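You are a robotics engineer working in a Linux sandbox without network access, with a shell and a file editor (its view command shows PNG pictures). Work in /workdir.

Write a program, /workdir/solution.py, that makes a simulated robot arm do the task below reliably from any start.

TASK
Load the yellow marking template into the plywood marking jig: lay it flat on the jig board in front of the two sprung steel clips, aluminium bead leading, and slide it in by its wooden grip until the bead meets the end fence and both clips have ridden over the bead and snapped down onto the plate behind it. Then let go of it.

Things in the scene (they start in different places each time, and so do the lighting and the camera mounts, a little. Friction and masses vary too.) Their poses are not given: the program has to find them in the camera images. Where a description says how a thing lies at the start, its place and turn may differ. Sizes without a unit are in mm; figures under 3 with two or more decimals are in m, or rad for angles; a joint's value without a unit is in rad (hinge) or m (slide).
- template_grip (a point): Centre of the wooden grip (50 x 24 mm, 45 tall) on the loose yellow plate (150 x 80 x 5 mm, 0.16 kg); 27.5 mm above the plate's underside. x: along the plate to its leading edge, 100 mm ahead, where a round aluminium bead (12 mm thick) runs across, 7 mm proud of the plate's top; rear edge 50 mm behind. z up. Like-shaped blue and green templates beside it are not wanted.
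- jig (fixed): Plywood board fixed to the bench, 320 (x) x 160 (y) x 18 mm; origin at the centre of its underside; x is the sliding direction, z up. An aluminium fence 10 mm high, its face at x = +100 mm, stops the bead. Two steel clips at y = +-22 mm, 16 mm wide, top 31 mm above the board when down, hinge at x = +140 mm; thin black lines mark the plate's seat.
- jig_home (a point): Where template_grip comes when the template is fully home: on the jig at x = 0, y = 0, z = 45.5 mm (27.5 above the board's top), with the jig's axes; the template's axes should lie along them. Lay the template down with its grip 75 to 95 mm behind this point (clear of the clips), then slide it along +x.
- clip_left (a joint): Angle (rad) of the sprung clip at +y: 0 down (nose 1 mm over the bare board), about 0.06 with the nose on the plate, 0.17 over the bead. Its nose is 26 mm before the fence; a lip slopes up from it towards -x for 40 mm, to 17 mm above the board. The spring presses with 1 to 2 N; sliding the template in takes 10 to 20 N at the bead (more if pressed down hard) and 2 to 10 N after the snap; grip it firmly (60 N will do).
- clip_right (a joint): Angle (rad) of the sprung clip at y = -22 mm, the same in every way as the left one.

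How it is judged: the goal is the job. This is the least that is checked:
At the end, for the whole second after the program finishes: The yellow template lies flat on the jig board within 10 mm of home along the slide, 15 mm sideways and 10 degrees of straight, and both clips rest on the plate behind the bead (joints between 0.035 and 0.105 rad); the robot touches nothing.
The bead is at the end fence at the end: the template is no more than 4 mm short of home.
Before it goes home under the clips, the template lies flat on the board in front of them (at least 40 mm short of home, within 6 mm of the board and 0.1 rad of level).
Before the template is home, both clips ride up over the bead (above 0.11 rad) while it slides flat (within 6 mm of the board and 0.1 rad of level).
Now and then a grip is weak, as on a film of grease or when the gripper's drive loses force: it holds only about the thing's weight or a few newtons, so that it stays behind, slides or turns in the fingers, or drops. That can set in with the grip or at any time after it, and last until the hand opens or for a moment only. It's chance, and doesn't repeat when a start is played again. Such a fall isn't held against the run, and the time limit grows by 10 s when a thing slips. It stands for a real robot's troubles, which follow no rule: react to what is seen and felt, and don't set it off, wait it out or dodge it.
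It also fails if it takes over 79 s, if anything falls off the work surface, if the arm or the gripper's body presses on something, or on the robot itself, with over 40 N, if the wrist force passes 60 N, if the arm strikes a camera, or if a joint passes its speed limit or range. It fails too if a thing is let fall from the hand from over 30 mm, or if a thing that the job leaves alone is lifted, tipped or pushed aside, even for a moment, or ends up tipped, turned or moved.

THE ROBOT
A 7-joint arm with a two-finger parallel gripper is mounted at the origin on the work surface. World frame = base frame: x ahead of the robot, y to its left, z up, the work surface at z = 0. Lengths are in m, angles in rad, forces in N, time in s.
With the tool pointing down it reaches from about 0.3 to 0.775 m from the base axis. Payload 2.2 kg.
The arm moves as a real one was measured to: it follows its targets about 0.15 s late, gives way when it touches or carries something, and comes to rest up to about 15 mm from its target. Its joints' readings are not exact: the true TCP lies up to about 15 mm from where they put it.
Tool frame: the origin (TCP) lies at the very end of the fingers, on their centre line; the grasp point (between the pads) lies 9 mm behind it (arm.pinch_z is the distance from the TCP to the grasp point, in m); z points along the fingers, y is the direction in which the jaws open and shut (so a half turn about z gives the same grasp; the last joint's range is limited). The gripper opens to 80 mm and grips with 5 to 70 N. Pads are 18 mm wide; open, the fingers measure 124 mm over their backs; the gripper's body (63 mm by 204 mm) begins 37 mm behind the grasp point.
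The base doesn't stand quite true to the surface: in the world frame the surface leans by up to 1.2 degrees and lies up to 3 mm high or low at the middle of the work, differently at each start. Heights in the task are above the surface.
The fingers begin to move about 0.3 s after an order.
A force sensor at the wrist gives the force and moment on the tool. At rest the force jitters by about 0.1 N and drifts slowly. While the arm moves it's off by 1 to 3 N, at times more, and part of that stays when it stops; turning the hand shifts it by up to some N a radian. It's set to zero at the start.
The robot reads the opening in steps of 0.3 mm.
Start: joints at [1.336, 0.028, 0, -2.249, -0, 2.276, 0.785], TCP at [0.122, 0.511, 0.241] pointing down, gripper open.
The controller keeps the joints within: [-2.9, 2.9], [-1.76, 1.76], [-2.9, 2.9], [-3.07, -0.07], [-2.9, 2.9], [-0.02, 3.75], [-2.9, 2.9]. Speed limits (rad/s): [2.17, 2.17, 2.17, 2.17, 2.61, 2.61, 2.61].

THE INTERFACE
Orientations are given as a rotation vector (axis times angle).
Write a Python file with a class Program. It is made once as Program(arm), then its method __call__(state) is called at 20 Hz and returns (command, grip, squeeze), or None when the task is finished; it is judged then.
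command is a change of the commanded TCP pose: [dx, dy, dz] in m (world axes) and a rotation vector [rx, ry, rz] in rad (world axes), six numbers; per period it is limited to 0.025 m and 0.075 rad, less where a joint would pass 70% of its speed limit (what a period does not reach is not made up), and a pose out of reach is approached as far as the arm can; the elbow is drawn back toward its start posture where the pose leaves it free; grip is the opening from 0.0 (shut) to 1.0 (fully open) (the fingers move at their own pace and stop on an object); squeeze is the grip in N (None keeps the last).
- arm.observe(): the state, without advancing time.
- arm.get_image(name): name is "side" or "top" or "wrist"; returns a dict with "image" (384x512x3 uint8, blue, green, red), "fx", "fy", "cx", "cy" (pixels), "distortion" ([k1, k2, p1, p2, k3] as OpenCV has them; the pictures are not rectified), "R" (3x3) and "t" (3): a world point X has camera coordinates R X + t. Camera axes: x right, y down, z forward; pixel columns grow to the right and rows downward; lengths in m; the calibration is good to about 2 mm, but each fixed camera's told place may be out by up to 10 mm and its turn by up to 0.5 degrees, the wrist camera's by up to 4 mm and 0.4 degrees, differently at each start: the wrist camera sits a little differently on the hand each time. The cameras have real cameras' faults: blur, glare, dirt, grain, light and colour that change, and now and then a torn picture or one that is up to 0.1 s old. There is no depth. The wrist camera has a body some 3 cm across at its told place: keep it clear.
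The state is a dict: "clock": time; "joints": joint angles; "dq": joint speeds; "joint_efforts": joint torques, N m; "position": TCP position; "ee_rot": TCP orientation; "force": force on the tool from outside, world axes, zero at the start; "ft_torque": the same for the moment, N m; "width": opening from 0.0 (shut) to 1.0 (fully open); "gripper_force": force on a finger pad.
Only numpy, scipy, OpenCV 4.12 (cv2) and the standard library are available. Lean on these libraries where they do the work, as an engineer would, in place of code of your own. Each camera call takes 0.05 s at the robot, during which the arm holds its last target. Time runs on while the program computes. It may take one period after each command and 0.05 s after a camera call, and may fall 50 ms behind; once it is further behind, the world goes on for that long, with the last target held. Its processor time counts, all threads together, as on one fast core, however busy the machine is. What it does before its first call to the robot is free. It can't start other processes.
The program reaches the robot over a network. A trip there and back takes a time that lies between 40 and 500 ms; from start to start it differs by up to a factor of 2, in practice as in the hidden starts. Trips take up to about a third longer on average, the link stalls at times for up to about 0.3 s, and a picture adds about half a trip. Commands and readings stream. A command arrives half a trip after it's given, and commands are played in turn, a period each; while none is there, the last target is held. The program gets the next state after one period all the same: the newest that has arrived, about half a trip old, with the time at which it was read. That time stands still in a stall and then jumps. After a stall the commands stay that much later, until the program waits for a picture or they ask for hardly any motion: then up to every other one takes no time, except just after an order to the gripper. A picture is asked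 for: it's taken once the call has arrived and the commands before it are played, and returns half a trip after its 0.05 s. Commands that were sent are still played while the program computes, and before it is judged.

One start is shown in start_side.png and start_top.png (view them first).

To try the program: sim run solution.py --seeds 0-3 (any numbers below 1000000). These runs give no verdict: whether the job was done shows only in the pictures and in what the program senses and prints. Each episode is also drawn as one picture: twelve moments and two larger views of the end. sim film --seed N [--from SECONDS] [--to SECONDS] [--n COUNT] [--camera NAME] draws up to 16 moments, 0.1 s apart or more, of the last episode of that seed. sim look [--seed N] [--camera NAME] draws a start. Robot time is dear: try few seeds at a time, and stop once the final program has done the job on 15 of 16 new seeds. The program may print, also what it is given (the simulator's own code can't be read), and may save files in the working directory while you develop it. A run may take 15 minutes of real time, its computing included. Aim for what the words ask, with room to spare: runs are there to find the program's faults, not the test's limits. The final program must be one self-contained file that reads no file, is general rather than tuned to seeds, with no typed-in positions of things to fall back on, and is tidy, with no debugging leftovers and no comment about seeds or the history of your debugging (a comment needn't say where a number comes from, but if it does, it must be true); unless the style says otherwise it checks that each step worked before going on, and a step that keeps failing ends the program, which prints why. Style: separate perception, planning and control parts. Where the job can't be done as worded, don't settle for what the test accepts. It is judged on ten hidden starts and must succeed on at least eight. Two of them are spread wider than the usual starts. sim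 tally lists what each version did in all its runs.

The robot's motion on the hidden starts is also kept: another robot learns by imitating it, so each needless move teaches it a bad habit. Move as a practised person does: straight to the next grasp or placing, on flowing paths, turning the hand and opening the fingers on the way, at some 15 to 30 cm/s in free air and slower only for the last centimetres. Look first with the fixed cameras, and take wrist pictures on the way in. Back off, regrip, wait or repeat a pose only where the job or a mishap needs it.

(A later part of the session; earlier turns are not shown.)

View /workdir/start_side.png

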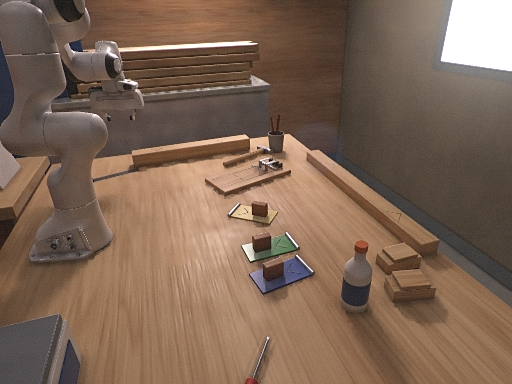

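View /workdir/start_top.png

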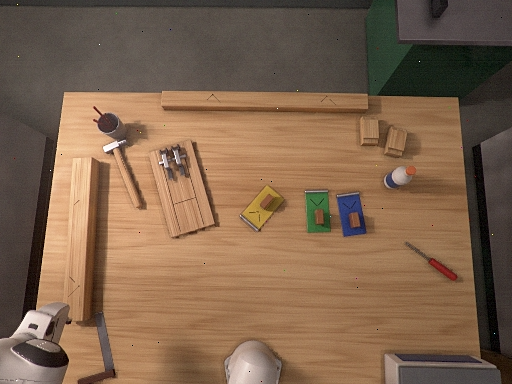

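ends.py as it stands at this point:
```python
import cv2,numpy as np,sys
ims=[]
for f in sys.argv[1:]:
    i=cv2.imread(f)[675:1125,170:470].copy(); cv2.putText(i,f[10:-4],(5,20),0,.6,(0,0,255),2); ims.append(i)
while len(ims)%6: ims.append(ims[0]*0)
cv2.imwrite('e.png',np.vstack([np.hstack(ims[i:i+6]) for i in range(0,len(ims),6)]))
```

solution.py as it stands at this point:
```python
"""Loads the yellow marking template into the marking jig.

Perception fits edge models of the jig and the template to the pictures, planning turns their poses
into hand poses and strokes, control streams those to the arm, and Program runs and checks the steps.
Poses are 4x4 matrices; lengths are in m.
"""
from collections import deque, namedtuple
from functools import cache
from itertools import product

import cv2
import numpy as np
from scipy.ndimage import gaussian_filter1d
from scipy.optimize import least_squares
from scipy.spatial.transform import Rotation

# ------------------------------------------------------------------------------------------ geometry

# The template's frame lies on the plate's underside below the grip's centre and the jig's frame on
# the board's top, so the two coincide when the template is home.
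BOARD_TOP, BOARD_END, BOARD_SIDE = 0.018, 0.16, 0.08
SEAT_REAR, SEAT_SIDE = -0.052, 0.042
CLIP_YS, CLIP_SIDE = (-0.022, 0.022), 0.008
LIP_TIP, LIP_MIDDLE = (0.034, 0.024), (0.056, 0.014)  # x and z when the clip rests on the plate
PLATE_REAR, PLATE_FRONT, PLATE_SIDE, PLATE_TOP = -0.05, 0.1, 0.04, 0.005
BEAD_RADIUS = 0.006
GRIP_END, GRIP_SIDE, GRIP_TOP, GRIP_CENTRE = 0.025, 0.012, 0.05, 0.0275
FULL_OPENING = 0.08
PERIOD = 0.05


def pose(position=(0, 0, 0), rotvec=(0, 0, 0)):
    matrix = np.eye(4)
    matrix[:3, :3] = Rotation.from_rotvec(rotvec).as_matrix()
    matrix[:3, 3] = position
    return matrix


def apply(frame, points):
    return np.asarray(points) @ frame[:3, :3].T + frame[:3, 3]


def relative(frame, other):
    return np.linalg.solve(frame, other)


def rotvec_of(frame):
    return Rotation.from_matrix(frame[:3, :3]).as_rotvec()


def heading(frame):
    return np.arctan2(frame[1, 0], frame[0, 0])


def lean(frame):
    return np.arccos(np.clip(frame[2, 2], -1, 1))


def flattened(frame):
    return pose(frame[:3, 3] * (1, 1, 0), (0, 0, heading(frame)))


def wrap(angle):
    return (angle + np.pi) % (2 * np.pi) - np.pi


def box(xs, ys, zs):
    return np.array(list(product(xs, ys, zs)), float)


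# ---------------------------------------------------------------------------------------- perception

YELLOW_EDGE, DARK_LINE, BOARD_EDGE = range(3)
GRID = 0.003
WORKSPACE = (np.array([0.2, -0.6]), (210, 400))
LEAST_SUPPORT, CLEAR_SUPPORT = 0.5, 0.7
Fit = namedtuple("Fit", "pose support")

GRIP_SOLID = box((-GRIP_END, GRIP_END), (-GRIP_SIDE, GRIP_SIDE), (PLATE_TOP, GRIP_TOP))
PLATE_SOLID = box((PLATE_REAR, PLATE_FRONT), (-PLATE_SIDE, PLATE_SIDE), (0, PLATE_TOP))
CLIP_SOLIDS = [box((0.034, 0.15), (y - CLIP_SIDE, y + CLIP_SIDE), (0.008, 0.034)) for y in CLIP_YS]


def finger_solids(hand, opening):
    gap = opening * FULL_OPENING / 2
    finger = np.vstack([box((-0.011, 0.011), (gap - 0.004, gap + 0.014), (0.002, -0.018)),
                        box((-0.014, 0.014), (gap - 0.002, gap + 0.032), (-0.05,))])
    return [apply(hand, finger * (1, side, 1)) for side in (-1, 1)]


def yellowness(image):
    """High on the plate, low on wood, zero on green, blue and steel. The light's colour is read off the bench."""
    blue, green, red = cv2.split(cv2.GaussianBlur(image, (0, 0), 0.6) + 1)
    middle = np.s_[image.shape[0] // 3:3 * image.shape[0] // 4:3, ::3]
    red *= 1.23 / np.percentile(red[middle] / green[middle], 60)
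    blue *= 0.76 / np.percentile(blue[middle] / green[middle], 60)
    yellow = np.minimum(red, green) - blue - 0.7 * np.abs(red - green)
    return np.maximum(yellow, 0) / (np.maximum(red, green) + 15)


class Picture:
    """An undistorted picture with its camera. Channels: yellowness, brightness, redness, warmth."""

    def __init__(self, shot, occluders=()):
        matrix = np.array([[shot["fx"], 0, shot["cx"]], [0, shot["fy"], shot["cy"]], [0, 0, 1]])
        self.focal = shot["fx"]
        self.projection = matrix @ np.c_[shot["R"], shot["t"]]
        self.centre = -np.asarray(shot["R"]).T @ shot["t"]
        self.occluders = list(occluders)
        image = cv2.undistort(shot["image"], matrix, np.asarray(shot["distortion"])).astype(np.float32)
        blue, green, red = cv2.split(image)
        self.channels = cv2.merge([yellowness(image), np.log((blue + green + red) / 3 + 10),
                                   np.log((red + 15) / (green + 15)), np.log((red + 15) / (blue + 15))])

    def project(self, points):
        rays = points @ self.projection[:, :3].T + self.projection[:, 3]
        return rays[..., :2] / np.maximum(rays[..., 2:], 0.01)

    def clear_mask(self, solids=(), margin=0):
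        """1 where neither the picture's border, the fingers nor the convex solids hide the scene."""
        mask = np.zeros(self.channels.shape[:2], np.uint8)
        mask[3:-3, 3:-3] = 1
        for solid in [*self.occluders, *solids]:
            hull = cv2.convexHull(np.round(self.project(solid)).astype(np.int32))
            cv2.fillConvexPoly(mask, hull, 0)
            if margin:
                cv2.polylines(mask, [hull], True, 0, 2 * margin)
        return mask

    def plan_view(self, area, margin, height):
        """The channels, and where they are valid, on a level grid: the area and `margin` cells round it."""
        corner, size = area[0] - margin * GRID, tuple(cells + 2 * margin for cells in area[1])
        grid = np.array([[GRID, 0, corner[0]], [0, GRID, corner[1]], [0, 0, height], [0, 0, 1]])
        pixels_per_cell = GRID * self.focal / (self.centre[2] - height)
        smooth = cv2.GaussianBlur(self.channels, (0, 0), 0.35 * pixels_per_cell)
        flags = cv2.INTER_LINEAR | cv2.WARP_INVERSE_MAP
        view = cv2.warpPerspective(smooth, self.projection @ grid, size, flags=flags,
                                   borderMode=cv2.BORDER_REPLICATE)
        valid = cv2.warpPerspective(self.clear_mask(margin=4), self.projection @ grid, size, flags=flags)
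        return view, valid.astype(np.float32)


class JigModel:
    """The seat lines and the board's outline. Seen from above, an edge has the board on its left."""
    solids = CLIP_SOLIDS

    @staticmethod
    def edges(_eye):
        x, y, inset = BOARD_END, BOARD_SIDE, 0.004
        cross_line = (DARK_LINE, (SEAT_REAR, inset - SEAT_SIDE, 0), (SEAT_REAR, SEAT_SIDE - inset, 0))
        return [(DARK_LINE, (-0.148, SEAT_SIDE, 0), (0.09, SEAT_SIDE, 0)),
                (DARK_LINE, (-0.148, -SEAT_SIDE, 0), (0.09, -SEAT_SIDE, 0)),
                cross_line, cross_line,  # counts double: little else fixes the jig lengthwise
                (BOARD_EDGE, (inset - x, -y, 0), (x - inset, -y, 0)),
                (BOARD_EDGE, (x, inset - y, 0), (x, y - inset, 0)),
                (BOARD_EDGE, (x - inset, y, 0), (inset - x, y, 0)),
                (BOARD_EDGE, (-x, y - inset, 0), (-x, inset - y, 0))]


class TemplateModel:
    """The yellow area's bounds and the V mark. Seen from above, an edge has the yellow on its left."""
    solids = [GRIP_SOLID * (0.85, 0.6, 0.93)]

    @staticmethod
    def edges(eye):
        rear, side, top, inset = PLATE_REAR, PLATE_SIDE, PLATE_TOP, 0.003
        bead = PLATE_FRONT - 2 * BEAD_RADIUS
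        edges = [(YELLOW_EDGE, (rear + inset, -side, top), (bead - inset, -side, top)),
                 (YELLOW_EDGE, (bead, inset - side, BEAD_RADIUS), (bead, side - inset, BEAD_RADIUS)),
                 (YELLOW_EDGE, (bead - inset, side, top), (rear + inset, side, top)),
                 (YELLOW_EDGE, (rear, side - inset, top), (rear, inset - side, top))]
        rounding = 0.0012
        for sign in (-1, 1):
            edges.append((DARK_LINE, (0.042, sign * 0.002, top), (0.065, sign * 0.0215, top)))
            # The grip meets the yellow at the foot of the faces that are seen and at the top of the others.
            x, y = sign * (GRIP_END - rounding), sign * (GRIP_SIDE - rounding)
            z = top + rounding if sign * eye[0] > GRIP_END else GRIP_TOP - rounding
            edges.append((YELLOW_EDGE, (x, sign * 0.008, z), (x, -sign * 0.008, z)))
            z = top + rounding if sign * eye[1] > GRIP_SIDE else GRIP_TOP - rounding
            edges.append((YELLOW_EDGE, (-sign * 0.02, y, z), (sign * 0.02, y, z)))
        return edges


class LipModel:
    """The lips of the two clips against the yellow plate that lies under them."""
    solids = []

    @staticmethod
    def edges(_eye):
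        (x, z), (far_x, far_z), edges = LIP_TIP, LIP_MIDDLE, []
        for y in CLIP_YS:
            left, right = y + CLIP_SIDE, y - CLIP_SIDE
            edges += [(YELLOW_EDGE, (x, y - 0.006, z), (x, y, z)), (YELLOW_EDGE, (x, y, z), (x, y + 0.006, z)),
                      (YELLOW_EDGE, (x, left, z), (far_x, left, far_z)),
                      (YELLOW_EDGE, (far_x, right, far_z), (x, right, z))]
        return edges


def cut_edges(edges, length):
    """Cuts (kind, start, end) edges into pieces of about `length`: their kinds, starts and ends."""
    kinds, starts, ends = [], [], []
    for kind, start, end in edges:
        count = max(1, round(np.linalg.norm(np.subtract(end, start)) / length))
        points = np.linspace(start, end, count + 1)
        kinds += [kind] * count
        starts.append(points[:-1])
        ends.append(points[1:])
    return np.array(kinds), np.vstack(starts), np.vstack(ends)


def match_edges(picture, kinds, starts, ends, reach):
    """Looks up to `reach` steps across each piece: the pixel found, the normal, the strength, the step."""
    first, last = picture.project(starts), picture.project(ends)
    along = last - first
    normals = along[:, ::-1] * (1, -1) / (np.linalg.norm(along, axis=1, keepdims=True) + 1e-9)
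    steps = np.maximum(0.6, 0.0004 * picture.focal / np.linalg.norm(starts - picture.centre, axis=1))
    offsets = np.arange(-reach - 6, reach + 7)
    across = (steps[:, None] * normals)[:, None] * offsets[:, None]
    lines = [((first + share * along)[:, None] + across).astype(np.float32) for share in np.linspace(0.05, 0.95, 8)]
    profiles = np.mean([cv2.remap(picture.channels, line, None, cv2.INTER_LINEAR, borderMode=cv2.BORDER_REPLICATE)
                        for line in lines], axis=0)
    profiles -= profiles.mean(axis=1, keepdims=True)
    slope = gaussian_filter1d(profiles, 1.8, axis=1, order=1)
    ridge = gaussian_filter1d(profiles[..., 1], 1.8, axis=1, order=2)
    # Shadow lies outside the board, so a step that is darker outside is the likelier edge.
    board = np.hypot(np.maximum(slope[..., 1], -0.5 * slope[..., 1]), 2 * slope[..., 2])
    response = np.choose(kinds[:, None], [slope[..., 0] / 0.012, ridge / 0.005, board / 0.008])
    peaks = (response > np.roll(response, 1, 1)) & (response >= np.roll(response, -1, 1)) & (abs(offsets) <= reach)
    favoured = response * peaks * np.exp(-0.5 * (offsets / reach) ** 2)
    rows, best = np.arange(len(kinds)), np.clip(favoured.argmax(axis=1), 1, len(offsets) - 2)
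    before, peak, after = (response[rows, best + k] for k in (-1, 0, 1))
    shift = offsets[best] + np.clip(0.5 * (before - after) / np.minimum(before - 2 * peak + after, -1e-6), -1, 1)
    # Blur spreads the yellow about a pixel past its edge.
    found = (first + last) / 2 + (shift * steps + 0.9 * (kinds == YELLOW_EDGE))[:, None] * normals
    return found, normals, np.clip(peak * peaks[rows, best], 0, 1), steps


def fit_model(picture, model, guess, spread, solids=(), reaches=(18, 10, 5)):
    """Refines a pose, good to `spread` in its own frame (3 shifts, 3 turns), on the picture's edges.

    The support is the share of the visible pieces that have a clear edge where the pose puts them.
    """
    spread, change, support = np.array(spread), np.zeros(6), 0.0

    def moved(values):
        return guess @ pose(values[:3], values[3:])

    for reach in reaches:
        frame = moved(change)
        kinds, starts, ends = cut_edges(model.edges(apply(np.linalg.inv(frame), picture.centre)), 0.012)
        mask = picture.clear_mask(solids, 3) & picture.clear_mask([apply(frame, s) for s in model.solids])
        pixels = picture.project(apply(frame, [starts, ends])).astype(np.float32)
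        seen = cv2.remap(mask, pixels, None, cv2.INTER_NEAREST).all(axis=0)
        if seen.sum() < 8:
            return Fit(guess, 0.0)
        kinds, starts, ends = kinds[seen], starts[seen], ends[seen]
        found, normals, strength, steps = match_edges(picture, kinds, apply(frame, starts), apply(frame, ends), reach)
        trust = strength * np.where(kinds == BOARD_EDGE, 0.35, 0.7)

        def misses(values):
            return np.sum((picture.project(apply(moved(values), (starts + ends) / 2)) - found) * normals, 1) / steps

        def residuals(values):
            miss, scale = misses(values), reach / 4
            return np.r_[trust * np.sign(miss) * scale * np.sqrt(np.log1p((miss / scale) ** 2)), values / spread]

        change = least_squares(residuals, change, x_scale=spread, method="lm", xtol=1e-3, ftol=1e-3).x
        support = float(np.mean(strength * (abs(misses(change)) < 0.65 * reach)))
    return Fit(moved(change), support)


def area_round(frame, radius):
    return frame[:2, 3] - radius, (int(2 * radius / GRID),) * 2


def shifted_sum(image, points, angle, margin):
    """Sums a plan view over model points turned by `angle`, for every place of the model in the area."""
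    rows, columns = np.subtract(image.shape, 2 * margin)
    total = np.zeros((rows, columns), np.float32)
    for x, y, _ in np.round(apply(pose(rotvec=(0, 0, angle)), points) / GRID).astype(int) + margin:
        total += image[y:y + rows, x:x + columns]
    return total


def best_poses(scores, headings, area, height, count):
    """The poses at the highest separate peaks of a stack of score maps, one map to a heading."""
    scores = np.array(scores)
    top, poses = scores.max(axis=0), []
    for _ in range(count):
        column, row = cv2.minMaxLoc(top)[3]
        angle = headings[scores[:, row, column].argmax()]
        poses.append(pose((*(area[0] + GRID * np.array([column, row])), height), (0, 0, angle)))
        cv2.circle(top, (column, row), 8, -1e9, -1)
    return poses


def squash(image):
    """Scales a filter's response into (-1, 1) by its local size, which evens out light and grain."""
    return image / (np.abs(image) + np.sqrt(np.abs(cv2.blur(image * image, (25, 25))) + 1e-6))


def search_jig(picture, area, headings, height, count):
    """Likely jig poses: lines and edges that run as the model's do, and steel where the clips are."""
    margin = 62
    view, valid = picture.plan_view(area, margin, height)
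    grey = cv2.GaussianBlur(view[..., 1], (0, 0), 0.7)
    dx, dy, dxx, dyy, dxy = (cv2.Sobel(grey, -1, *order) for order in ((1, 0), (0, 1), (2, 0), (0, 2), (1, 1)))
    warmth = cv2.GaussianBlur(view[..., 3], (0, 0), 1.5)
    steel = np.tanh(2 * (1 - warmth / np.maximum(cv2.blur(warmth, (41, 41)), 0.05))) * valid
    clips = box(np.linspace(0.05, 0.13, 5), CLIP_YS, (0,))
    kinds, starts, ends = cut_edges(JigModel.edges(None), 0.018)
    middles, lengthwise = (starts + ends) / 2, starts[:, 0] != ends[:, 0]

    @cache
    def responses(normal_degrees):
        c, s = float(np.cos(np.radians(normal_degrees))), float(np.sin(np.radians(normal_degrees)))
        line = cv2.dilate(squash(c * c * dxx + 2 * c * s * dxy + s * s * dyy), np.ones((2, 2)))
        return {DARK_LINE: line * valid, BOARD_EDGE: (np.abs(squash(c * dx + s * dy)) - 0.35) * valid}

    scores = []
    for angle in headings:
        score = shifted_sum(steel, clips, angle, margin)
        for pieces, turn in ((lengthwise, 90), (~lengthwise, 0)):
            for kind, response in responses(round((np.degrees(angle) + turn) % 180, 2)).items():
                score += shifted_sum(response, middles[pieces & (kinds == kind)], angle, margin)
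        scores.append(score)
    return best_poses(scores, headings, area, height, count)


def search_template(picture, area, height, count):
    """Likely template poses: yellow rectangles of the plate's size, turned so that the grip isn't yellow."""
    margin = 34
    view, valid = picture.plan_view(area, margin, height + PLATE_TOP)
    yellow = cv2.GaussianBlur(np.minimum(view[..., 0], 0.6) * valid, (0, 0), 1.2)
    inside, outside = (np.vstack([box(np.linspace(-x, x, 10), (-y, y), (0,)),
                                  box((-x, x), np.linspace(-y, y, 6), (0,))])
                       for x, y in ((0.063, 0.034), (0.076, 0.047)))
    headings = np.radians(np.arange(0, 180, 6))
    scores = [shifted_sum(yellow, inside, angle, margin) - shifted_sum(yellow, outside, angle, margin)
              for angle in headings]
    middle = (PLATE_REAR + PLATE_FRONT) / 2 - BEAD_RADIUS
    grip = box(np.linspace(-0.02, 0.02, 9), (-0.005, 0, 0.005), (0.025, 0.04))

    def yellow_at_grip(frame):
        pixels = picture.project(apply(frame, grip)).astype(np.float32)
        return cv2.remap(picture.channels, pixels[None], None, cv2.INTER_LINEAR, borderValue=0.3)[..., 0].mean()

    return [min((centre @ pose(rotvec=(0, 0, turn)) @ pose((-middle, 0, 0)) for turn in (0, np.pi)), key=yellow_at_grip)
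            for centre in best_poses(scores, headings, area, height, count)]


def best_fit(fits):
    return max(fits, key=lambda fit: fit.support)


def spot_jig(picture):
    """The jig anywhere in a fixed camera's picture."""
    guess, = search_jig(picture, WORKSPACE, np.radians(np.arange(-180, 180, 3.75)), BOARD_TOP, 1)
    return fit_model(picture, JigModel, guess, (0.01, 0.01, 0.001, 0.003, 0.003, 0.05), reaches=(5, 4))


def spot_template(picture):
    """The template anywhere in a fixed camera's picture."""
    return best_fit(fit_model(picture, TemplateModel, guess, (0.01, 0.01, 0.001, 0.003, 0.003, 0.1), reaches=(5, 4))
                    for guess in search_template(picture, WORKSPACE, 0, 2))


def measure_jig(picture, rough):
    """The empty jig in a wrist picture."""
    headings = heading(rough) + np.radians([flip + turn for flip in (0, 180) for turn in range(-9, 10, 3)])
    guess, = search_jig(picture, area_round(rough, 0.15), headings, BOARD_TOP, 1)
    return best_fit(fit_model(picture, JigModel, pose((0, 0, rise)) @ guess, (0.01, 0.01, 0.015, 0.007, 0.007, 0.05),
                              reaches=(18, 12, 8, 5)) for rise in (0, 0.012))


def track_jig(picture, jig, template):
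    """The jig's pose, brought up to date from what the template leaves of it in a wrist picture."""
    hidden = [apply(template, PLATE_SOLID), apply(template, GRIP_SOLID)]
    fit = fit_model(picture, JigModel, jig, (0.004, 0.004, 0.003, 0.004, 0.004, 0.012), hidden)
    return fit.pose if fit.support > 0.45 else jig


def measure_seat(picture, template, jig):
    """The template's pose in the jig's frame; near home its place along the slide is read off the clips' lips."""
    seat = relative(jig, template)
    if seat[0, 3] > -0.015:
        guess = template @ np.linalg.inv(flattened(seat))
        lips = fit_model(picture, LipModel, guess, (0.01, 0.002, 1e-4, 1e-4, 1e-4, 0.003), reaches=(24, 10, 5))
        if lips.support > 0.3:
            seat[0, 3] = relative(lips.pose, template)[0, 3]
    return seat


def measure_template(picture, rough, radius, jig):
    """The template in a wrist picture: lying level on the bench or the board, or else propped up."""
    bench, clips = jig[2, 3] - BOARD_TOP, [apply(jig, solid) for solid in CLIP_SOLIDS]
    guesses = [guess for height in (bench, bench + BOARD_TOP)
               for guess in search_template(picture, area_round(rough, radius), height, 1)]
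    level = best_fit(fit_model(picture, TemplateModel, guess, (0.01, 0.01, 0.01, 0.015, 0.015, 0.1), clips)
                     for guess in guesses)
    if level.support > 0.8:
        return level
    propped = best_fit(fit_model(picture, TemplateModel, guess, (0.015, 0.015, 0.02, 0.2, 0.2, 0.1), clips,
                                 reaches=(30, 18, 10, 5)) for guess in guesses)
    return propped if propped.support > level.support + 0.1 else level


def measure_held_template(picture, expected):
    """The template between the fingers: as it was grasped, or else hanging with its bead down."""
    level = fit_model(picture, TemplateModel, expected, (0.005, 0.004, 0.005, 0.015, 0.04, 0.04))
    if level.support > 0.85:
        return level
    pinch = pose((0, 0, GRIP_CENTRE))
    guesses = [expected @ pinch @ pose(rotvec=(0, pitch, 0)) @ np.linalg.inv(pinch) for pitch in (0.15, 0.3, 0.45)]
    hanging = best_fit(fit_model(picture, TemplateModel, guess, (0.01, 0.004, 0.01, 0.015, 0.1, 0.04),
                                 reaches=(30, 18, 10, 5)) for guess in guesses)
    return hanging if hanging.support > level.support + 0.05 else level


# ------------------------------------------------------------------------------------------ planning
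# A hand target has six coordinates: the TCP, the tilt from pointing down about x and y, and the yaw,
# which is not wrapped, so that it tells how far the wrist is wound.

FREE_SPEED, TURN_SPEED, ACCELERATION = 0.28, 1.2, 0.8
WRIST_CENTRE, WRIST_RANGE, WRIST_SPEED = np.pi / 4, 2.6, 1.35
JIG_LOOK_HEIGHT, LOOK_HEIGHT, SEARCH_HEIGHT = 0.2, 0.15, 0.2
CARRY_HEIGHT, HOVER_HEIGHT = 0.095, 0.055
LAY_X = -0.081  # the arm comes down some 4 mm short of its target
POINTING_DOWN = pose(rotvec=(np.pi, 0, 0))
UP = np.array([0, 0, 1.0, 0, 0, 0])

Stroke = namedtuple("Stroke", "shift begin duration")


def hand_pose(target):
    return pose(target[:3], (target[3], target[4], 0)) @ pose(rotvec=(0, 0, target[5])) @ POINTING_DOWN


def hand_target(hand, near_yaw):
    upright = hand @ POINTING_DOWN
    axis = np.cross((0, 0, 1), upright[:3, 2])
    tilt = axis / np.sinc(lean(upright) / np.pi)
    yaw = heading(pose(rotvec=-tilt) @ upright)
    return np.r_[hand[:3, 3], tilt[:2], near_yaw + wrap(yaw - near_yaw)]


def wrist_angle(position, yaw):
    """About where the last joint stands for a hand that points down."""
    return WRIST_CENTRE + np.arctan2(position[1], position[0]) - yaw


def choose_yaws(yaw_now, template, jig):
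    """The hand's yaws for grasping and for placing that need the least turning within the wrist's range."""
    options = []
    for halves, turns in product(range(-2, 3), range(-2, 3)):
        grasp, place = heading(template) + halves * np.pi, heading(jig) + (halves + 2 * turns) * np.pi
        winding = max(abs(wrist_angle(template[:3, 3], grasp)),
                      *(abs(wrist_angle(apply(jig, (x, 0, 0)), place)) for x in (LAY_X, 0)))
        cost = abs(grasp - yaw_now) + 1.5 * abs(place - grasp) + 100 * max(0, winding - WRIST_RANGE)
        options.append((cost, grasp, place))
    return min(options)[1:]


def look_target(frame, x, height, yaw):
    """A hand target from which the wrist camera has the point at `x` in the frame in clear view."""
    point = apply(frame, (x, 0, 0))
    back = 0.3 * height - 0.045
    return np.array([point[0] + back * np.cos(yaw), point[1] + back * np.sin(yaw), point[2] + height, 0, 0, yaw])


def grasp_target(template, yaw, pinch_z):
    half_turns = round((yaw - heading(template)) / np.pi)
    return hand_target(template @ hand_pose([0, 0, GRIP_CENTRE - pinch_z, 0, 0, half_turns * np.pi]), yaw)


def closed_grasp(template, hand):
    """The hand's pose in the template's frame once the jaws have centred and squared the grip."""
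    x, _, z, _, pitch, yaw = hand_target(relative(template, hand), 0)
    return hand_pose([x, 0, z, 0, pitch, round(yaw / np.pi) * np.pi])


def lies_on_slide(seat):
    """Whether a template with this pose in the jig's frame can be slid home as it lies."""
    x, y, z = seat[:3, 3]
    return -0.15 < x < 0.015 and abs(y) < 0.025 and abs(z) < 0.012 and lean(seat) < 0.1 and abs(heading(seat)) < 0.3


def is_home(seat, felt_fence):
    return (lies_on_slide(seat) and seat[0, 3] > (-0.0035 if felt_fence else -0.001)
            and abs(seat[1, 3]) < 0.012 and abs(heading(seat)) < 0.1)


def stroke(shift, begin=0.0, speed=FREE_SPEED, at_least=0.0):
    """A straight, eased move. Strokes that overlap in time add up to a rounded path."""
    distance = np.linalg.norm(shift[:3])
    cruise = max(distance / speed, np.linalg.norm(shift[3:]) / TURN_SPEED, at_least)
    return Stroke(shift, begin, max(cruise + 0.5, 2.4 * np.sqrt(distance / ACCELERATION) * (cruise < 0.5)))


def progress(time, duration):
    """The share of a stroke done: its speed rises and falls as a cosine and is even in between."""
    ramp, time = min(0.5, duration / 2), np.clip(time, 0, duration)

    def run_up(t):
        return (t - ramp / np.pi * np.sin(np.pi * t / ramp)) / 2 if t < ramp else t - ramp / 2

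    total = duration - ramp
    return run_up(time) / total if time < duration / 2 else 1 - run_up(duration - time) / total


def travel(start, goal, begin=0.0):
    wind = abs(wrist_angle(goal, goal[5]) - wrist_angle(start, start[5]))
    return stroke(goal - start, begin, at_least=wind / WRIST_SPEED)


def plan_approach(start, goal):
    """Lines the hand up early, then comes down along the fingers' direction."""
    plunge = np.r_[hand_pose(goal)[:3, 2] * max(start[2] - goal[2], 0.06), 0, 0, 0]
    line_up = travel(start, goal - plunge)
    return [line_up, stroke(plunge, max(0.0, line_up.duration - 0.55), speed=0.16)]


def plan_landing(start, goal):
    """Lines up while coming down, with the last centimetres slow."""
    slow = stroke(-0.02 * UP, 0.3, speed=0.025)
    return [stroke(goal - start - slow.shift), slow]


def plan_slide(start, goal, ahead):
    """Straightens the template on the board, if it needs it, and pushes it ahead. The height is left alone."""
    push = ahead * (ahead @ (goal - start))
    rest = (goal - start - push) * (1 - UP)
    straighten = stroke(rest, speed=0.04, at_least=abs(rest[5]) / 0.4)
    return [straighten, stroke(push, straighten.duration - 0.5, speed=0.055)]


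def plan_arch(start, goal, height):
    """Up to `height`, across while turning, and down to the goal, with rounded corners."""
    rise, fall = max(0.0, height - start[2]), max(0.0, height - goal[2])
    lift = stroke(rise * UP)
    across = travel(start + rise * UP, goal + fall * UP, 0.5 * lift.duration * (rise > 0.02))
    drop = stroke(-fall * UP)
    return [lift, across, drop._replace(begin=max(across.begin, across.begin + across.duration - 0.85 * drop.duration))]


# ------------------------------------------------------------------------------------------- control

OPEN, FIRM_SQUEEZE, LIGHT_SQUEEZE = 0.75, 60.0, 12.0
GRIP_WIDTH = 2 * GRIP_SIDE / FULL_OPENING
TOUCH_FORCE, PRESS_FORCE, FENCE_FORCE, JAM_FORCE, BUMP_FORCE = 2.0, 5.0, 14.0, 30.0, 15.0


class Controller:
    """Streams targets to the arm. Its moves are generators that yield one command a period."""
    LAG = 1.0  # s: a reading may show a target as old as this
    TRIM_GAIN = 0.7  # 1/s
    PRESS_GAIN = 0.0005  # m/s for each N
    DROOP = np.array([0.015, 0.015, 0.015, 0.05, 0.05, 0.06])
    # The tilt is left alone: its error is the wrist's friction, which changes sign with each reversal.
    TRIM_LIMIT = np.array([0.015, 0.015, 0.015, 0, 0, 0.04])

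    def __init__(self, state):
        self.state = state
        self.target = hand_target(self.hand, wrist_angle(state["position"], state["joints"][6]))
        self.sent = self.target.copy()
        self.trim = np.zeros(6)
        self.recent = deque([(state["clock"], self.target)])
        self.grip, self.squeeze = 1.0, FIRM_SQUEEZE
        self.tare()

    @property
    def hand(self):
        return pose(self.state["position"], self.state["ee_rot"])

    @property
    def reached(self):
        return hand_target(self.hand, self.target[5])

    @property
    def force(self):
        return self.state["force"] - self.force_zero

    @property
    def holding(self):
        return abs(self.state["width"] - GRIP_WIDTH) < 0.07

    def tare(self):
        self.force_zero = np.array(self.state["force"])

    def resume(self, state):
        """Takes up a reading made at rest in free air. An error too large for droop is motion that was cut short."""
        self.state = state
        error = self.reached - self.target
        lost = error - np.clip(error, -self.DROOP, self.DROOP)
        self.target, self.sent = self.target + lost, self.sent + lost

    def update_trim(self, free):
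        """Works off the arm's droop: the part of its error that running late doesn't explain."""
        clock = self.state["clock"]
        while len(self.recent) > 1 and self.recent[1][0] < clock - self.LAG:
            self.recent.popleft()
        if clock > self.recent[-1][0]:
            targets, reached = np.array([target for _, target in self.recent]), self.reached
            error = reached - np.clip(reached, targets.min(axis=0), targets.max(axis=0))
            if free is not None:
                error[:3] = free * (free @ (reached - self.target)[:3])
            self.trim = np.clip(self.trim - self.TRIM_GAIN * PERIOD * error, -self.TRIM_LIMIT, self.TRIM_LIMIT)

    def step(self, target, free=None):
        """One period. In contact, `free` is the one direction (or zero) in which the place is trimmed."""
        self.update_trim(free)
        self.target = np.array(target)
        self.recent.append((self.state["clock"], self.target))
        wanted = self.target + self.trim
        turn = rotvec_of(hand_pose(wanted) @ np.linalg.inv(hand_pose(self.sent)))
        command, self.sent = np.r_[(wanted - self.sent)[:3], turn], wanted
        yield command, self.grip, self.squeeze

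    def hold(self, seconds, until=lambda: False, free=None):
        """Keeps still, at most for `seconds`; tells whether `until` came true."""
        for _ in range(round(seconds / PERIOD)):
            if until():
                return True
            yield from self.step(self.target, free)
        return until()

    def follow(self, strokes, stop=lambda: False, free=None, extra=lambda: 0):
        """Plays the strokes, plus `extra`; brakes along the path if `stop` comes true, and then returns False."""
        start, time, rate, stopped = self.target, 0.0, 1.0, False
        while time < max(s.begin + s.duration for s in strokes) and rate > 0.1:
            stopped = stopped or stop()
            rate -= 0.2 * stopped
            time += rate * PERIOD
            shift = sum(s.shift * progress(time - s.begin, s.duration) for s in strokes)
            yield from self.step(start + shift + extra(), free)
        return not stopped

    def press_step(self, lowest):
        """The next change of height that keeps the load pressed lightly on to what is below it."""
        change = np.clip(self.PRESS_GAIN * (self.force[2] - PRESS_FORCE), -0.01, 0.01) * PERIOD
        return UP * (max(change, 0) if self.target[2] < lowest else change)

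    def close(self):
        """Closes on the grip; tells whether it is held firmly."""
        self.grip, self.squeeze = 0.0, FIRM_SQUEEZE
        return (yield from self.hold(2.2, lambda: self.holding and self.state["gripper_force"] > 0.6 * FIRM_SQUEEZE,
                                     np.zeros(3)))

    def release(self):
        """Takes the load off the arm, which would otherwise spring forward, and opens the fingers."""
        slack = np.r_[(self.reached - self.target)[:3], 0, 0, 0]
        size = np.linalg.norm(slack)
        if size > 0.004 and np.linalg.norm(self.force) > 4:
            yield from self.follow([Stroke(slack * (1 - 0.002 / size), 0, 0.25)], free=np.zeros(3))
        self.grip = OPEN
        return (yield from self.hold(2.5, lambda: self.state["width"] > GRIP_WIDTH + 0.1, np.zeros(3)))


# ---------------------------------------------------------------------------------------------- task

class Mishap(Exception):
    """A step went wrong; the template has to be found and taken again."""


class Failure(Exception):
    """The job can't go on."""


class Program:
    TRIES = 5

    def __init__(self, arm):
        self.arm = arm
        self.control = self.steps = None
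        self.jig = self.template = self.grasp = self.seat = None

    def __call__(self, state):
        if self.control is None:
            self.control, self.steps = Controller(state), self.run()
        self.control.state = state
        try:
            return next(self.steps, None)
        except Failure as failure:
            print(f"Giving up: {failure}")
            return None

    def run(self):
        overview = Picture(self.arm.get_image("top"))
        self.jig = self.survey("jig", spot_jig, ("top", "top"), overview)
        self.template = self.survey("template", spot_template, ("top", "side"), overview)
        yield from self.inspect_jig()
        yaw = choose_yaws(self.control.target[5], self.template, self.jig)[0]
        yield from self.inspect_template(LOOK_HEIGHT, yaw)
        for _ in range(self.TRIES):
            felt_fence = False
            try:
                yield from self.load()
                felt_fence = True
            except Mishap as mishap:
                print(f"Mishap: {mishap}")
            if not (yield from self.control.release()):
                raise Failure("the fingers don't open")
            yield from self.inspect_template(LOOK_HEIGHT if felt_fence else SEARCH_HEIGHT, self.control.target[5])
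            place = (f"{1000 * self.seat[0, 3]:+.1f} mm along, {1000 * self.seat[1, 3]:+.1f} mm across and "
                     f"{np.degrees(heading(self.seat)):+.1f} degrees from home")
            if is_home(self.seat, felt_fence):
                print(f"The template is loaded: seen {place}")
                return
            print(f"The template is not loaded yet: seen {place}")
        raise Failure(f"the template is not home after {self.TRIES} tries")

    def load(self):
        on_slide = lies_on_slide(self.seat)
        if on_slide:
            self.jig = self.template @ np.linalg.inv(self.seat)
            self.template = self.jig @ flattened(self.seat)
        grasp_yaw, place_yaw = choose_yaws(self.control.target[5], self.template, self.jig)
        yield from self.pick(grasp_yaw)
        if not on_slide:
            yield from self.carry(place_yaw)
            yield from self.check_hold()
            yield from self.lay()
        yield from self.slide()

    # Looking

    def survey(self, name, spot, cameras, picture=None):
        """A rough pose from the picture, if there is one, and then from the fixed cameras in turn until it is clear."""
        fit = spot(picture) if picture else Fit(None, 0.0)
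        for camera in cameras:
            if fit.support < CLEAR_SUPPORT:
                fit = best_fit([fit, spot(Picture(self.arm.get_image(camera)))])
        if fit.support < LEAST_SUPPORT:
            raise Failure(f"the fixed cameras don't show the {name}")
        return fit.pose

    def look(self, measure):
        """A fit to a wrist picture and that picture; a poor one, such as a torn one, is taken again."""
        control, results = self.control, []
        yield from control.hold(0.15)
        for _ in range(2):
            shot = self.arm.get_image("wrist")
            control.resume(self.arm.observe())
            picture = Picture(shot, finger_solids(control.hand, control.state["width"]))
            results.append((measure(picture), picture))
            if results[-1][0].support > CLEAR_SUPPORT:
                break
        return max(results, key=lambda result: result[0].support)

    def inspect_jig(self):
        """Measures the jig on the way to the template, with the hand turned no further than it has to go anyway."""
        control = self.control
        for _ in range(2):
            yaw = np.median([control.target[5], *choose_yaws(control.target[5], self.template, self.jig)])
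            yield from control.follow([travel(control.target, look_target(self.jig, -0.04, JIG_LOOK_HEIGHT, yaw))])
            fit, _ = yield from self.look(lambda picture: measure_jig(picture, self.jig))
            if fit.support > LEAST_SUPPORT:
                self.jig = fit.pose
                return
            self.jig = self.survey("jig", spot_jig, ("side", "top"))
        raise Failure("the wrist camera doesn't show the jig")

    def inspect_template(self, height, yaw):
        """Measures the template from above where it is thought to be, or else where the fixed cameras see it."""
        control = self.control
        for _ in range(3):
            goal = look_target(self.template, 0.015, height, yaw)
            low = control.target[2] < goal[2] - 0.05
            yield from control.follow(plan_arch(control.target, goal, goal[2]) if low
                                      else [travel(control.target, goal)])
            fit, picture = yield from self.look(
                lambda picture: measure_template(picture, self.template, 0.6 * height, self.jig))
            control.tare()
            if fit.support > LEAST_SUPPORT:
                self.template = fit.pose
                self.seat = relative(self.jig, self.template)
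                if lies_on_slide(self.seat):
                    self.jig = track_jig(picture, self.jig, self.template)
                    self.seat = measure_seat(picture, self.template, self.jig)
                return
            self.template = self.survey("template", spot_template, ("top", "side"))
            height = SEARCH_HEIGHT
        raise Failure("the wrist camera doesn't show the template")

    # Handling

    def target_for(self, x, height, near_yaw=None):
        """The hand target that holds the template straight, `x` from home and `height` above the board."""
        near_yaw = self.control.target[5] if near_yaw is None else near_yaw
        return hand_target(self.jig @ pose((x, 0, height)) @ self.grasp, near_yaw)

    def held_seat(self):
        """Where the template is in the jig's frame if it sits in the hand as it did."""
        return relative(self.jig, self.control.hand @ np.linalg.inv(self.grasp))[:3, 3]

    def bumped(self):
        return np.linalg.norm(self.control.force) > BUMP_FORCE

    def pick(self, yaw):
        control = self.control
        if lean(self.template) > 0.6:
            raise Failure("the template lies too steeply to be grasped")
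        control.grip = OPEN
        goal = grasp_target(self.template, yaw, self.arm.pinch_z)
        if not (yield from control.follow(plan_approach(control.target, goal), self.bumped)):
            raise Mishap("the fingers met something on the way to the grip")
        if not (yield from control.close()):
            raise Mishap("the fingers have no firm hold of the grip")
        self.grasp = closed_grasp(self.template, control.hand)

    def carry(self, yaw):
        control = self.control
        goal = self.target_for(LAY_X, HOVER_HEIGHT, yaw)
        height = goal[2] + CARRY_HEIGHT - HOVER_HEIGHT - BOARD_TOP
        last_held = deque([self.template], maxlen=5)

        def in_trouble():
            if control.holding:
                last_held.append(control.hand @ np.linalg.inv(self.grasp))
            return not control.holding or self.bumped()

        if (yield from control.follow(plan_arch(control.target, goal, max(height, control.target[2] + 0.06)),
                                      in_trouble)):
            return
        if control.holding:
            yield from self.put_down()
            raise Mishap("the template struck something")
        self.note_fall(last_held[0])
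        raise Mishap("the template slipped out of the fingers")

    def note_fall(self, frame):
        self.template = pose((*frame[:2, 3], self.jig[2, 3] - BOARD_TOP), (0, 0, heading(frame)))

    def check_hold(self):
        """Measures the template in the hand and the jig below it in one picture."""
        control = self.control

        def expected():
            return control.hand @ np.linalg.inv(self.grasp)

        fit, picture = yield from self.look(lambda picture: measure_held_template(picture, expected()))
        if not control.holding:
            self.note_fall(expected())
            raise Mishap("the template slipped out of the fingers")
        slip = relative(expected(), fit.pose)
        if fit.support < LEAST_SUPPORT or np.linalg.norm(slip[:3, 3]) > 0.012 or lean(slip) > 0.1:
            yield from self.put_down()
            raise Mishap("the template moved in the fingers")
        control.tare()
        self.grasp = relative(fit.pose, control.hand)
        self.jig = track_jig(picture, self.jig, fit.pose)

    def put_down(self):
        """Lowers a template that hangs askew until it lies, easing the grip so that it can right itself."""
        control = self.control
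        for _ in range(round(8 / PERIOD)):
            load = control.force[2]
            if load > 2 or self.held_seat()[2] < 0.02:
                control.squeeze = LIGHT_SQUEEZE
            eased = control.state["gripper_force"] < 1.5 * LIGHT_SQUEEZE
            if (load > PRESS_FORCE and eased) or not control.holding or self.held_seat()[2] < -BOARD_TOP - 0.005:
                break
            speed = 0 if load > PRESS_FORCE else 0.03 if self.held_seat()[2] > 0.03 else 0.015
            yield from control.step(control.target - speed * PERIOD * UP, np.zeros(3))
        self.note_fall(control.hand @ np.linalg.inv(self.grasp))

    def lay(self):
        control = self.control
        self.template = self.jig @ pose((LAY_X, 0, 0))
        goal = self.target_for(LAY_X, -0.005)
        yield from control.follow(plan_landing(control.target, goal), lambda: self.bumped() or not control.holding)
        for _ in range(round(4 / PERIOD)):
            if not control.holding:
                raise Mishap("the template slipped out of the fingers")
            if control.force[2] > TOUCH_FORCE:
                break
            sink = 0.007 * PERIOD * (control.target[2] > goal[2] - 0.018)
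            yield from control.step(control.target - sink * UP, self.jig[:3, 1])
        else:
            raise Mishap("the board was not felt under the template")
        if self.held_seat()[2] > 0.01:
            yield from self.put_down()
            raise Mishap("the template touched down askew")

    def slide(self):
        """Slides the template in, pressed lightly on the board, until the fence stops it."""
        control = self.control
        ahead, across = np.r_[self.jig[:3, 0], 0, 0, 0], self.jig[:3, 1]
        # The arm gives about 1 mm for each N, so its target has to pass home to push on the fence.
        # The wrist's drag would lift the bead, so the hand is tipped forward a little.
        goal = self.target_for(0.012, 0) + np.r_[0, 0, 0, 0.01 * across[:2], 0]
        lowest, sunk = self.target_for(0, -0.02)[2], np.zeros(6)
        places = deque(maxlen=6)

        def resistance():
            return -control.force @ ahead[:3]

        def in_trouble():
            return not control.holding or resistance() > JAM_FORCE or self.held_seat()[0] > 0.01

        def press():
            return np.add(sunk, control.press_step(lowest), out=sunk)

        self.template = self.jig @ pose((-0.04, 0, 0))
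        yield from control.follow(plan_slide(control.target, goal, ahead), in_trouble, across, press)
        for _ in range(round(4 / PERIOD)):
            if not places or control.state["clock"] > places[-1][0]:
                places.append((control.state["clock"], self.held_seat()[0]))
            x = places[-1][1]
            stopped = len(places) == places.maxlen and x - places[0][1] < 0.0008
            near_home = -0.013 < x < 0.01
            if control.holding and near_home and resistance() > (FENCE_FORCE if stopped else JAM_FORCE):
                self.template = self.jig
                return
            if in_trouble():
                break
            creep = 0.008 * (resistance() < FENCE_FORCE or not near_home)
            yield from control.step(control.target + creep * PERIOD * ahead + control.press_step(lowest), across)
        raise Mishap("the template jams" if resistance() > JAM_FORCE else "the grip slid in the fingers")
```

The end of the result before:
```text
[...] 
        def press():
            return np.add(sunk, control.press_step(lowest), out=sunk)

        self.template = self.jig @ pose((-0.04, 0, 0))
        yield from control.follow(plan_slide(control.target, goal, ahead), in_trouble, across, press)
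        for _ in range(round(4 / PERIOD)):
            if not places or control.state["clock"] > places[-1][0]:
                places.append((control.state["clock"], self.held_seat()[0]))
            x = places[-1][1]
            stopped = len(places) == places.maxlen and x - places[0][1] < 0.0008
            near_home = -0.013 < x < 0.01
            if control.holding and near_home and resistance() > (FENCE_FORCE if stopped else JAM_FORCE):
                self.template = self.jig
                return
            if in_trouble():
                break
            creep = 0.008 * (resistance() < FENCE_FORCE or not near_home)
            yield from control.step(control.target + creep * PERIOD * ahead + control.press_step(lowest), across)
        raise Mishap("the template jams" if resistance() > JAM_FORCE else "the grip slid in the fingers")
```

```bash
cd /workdir; python3 - <<'E'
s=open('solution.py').read()
def rep(a,b):
    global s
    assert s.count(a)==1,(s.count(a),a); s=s.replace(a,b)
rep("FREE_SPEED, TURN_SPEED, ACCELERATION = 0.28, 1.2, 0.8","FREE_SPEED, TURN_SPEED, RAMP_TIME = 0.28, 1.2, 0.5")
rep('''    distance = np.linalg.norm(shift[:3])
    cruise = max(distance / speed, np.linalg.norm(shift[3:]) / TURN_SPEED, at_least)
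    return Stroke(shift, begin, max(cruise + 0.5, 2.4 * np.sqrt(distance / ACCELERATION) * (cruise < 0.5)))
''','''    cruise = max(np.linalg.norm(shift[:3]) / speed, np.linalg.norm(shift[3:]) / TURN_SPEED, at_least)
    return Stroke(shift, begin, cruise + RAMP_TIME)
''')
rep("min(0.5, duration / 2)","min(RAMP_TIME, duration / 2)")
rep("straighten.duration - 0.5,","straighten.duration - RAMP_TIME,")
rep("max(0.0, line_up.duration - 0.55)","line_up.duration - RAMP_TIME")
rep('''        cost = abs(grasp - yaw_now) + 1.5 * abs(place - grasp) + 100 * max(0, winding - WRIST_RANGE)
''','''        limit = WRIST_RANGE + 0.1 * (abs(grasp - yaw_now) < 0.3)  # a hand already turned keeps its choice
        cost = abs(grasp - yaw_now) + 1.5 * abs(place - grasp) + 100 * max(0, winding - limit)
''')
rep("if load > 2 or self.held_seat()[2] < 0.02:","if load > TOUCH_FORCE or self.held_seat()[2] < 0.02:")
rep("CARRY_HEIGHT, HOVER_HEIGHT = 0.095, 0.055","CARRY_HEIGHT, HOVER_HEIGHT = 0.095, 0.055  # of the plate: above the bench, above the board")
rep('''    back = 0.3 * height - 0.045
    return np.array([point[0] + back * np.cos(yaw), point[1] + back * np.sin(yaw), point[2] + height, 0, 0, yaw])''','''    lead = 0.3 * height - 0.045  # the camera looks back past the fingers
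    return np.array([point[0] + lead * np.cos(yaw), point[1] + lead * np.sin(yaw), point[2] + height, 0, 0, yaw])''')
rep("UP = np.array([0, 0, 1.0, 0, 0, 0])\n","UP = np.array([0, 0, 1.0, 0, 0, 0])\n")
s=s.replace("free=np.zeros(3)","free=CONFINED").replace("np.zeros(3))","CONFINED)")
rep("GRIP_WIDTH = 2","CONFINED = np.zeros(3)\nGRIP_WIDTH = 2")
rep("`free` is the one direction (or zero) in which the place is trimmed.","`free` is the one direction in which the place is trimmed, or CONFINED.")
rep('''        return (yield from self.hold(2.2, lambda: self.holding and self.state["gripper_force"] > 0.6 * FIRM_SQUEEZE,
                                     CONFINED))''','''        return (yield from self.hold(
            2.2, lambda: self.holding and self.state["gripper_force"] > 0.6 * FIRM_SQUEEZE, CONFINED))''')
rep("WORKSPACE = (np.array([0.2, -0.6]), (210, 400))","WORKSPACE = (np.array([0.2, -0.6]), (210, 400))  # an area: its corner and its size in grid cells")
open('solution.py','w').write(s)
E
awk 'length>120' solution.py; grep -n "CONFINED\|np.zeros(3)" solution.py; md5sum solution.py; sim run solution.py --seeds 100-107; python3 ends.py $(ls -t pics/film_* | head -8 | sort)
```

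View /workdir/e.png

```text
549:CONFINED = np.zeros(3)
611:        """One period. In contact, `free` is the one direction in which the place is trimmed, or CONFINED."""
648:            2.2, lambda: self.holding and self.state["gripper_force"] > 0.6 * FIRM_SQUEEZE, CONFINED))
655:            yield from self.follow([Stroke(slack * (1 - 0.002 / size), 0, 0.25)], free=CONFINED)
657:        return (yield from self.hold(2.5, lambda: self.state["width"] > GRIP_WIDTH + 0.1, CONFINED))
865:            yield from control.step(control.target - speed * PERIOD * UP, CONFINED)
a83cfcf7ca5fd626496250615e1d0168  solution.py
seed 100: ran (21.56 s, 0.69 s of it while the program computed)
  peaks (forces smoothed over 0.04 s; joint_speed as a share of its limit): {'wrist_N': 19.41, 'joint_speed': 0.55}
  printed:
    The template is loaded: seen +1.0 mm along, -1.1 mm across and -0.4 degrees from home
seed 101: ran (21.94 s, 0.52 s of it while the program computed)
  peaks (forces smoothed over 0.04 s; joint_speed as a share of its limit): {'wrist_N': 18.84, 'joint_speed': 0.31}
  printed:
    The template is loaded: seen +0.8 mm along, -1.4 mm across and +0.7 degrees from home
seed 102: ran (21.51 s, 0.58 s of it while the program computed)
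  peaks (forces smoothed over 0.04 s; joint_speed as a share of its limit): {'wrist_N': 18.72, 'joint_speed': 0.37}
  printed:
    The template is loaded: seen +0.6 mm along, -0.0 mm across and -0.4 degrees from home
seed 103: ran (23.7 s, 0.63 s of it while the program computed)
  peaks (forces smoothed over 0.04 s; joint_speed as a share of its limit): {'wrist_N': 19.62, 'joint_speed': 0.39}
  printed:
    The template is loaded: seen -1.2 mm along, -2.7 mm across and +0.4 degrees from home
seed 104: ran (21.22 s, 0.42 s of it while the program computed)
  peaks (forces smoothed over 0.04 s; joint_speed as a share of its limit): {'wrist_N': 19.13, 'joint_speed': 0.35}
  printed:
    The template is loaded: seen +1.5 mm along, +0.3 mm across and -0.1 degrees from home
seed 105: ran (22.22 s, 0.56 s of it while the program computed)
  peaks (forces smoothed over 0.04 s; joint_speed as a share of its limit): {'wrist_N': 18.26, 'joint_speed': 0.45}
  printed:
    The template is loaded: seen +0.9 mm along, -0.7 mm across and +0.0 degrees from home
seed 106: ran (24.22 s, 0.56 s of it while the program computed)
  peaks (forces smoothed over 0.04 s; joint_speed as a share of its limit): {'wrist_N': 20.66, 'joint_speed': 0.39}
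  printed:
    The template is loaded: seen +2.7 mm along, +1.1 mm across and +0.3 degrees from home
seed 107: ran (23.64 s, 0.61 s of it while the program computed)
  peaks (forces smoothed over 0.04 s; joint_speed as a share of its limit): {'wrist_N': 21.13, 'joint_speed': 0.53}
  printed:
    The template is loaded: seen +1.6 mm along, -1.2 mm across and +0.8 degrees from home
seed 100 drawn, picture: /workdir/pics/film_55_100.png
seed 101 drawn, picture: /workdir/pics/film_55_101.png
seed 102 drawn, picture: /workdir/pics/film_55_102.png
seed 103 drawn, picture: /workdir/pics/film_55_103.png
seed 104 drawn, picture: /workdir/pics/film_55_104.png
seed 105 drawn, picture: /workdir/pics/film_55_105.png
seed 106 drawn, picture: /workdir/pics/film_55_106.png
seed 107 drawn, picture: /workdir/pics/film_55_107.png
8 run
```

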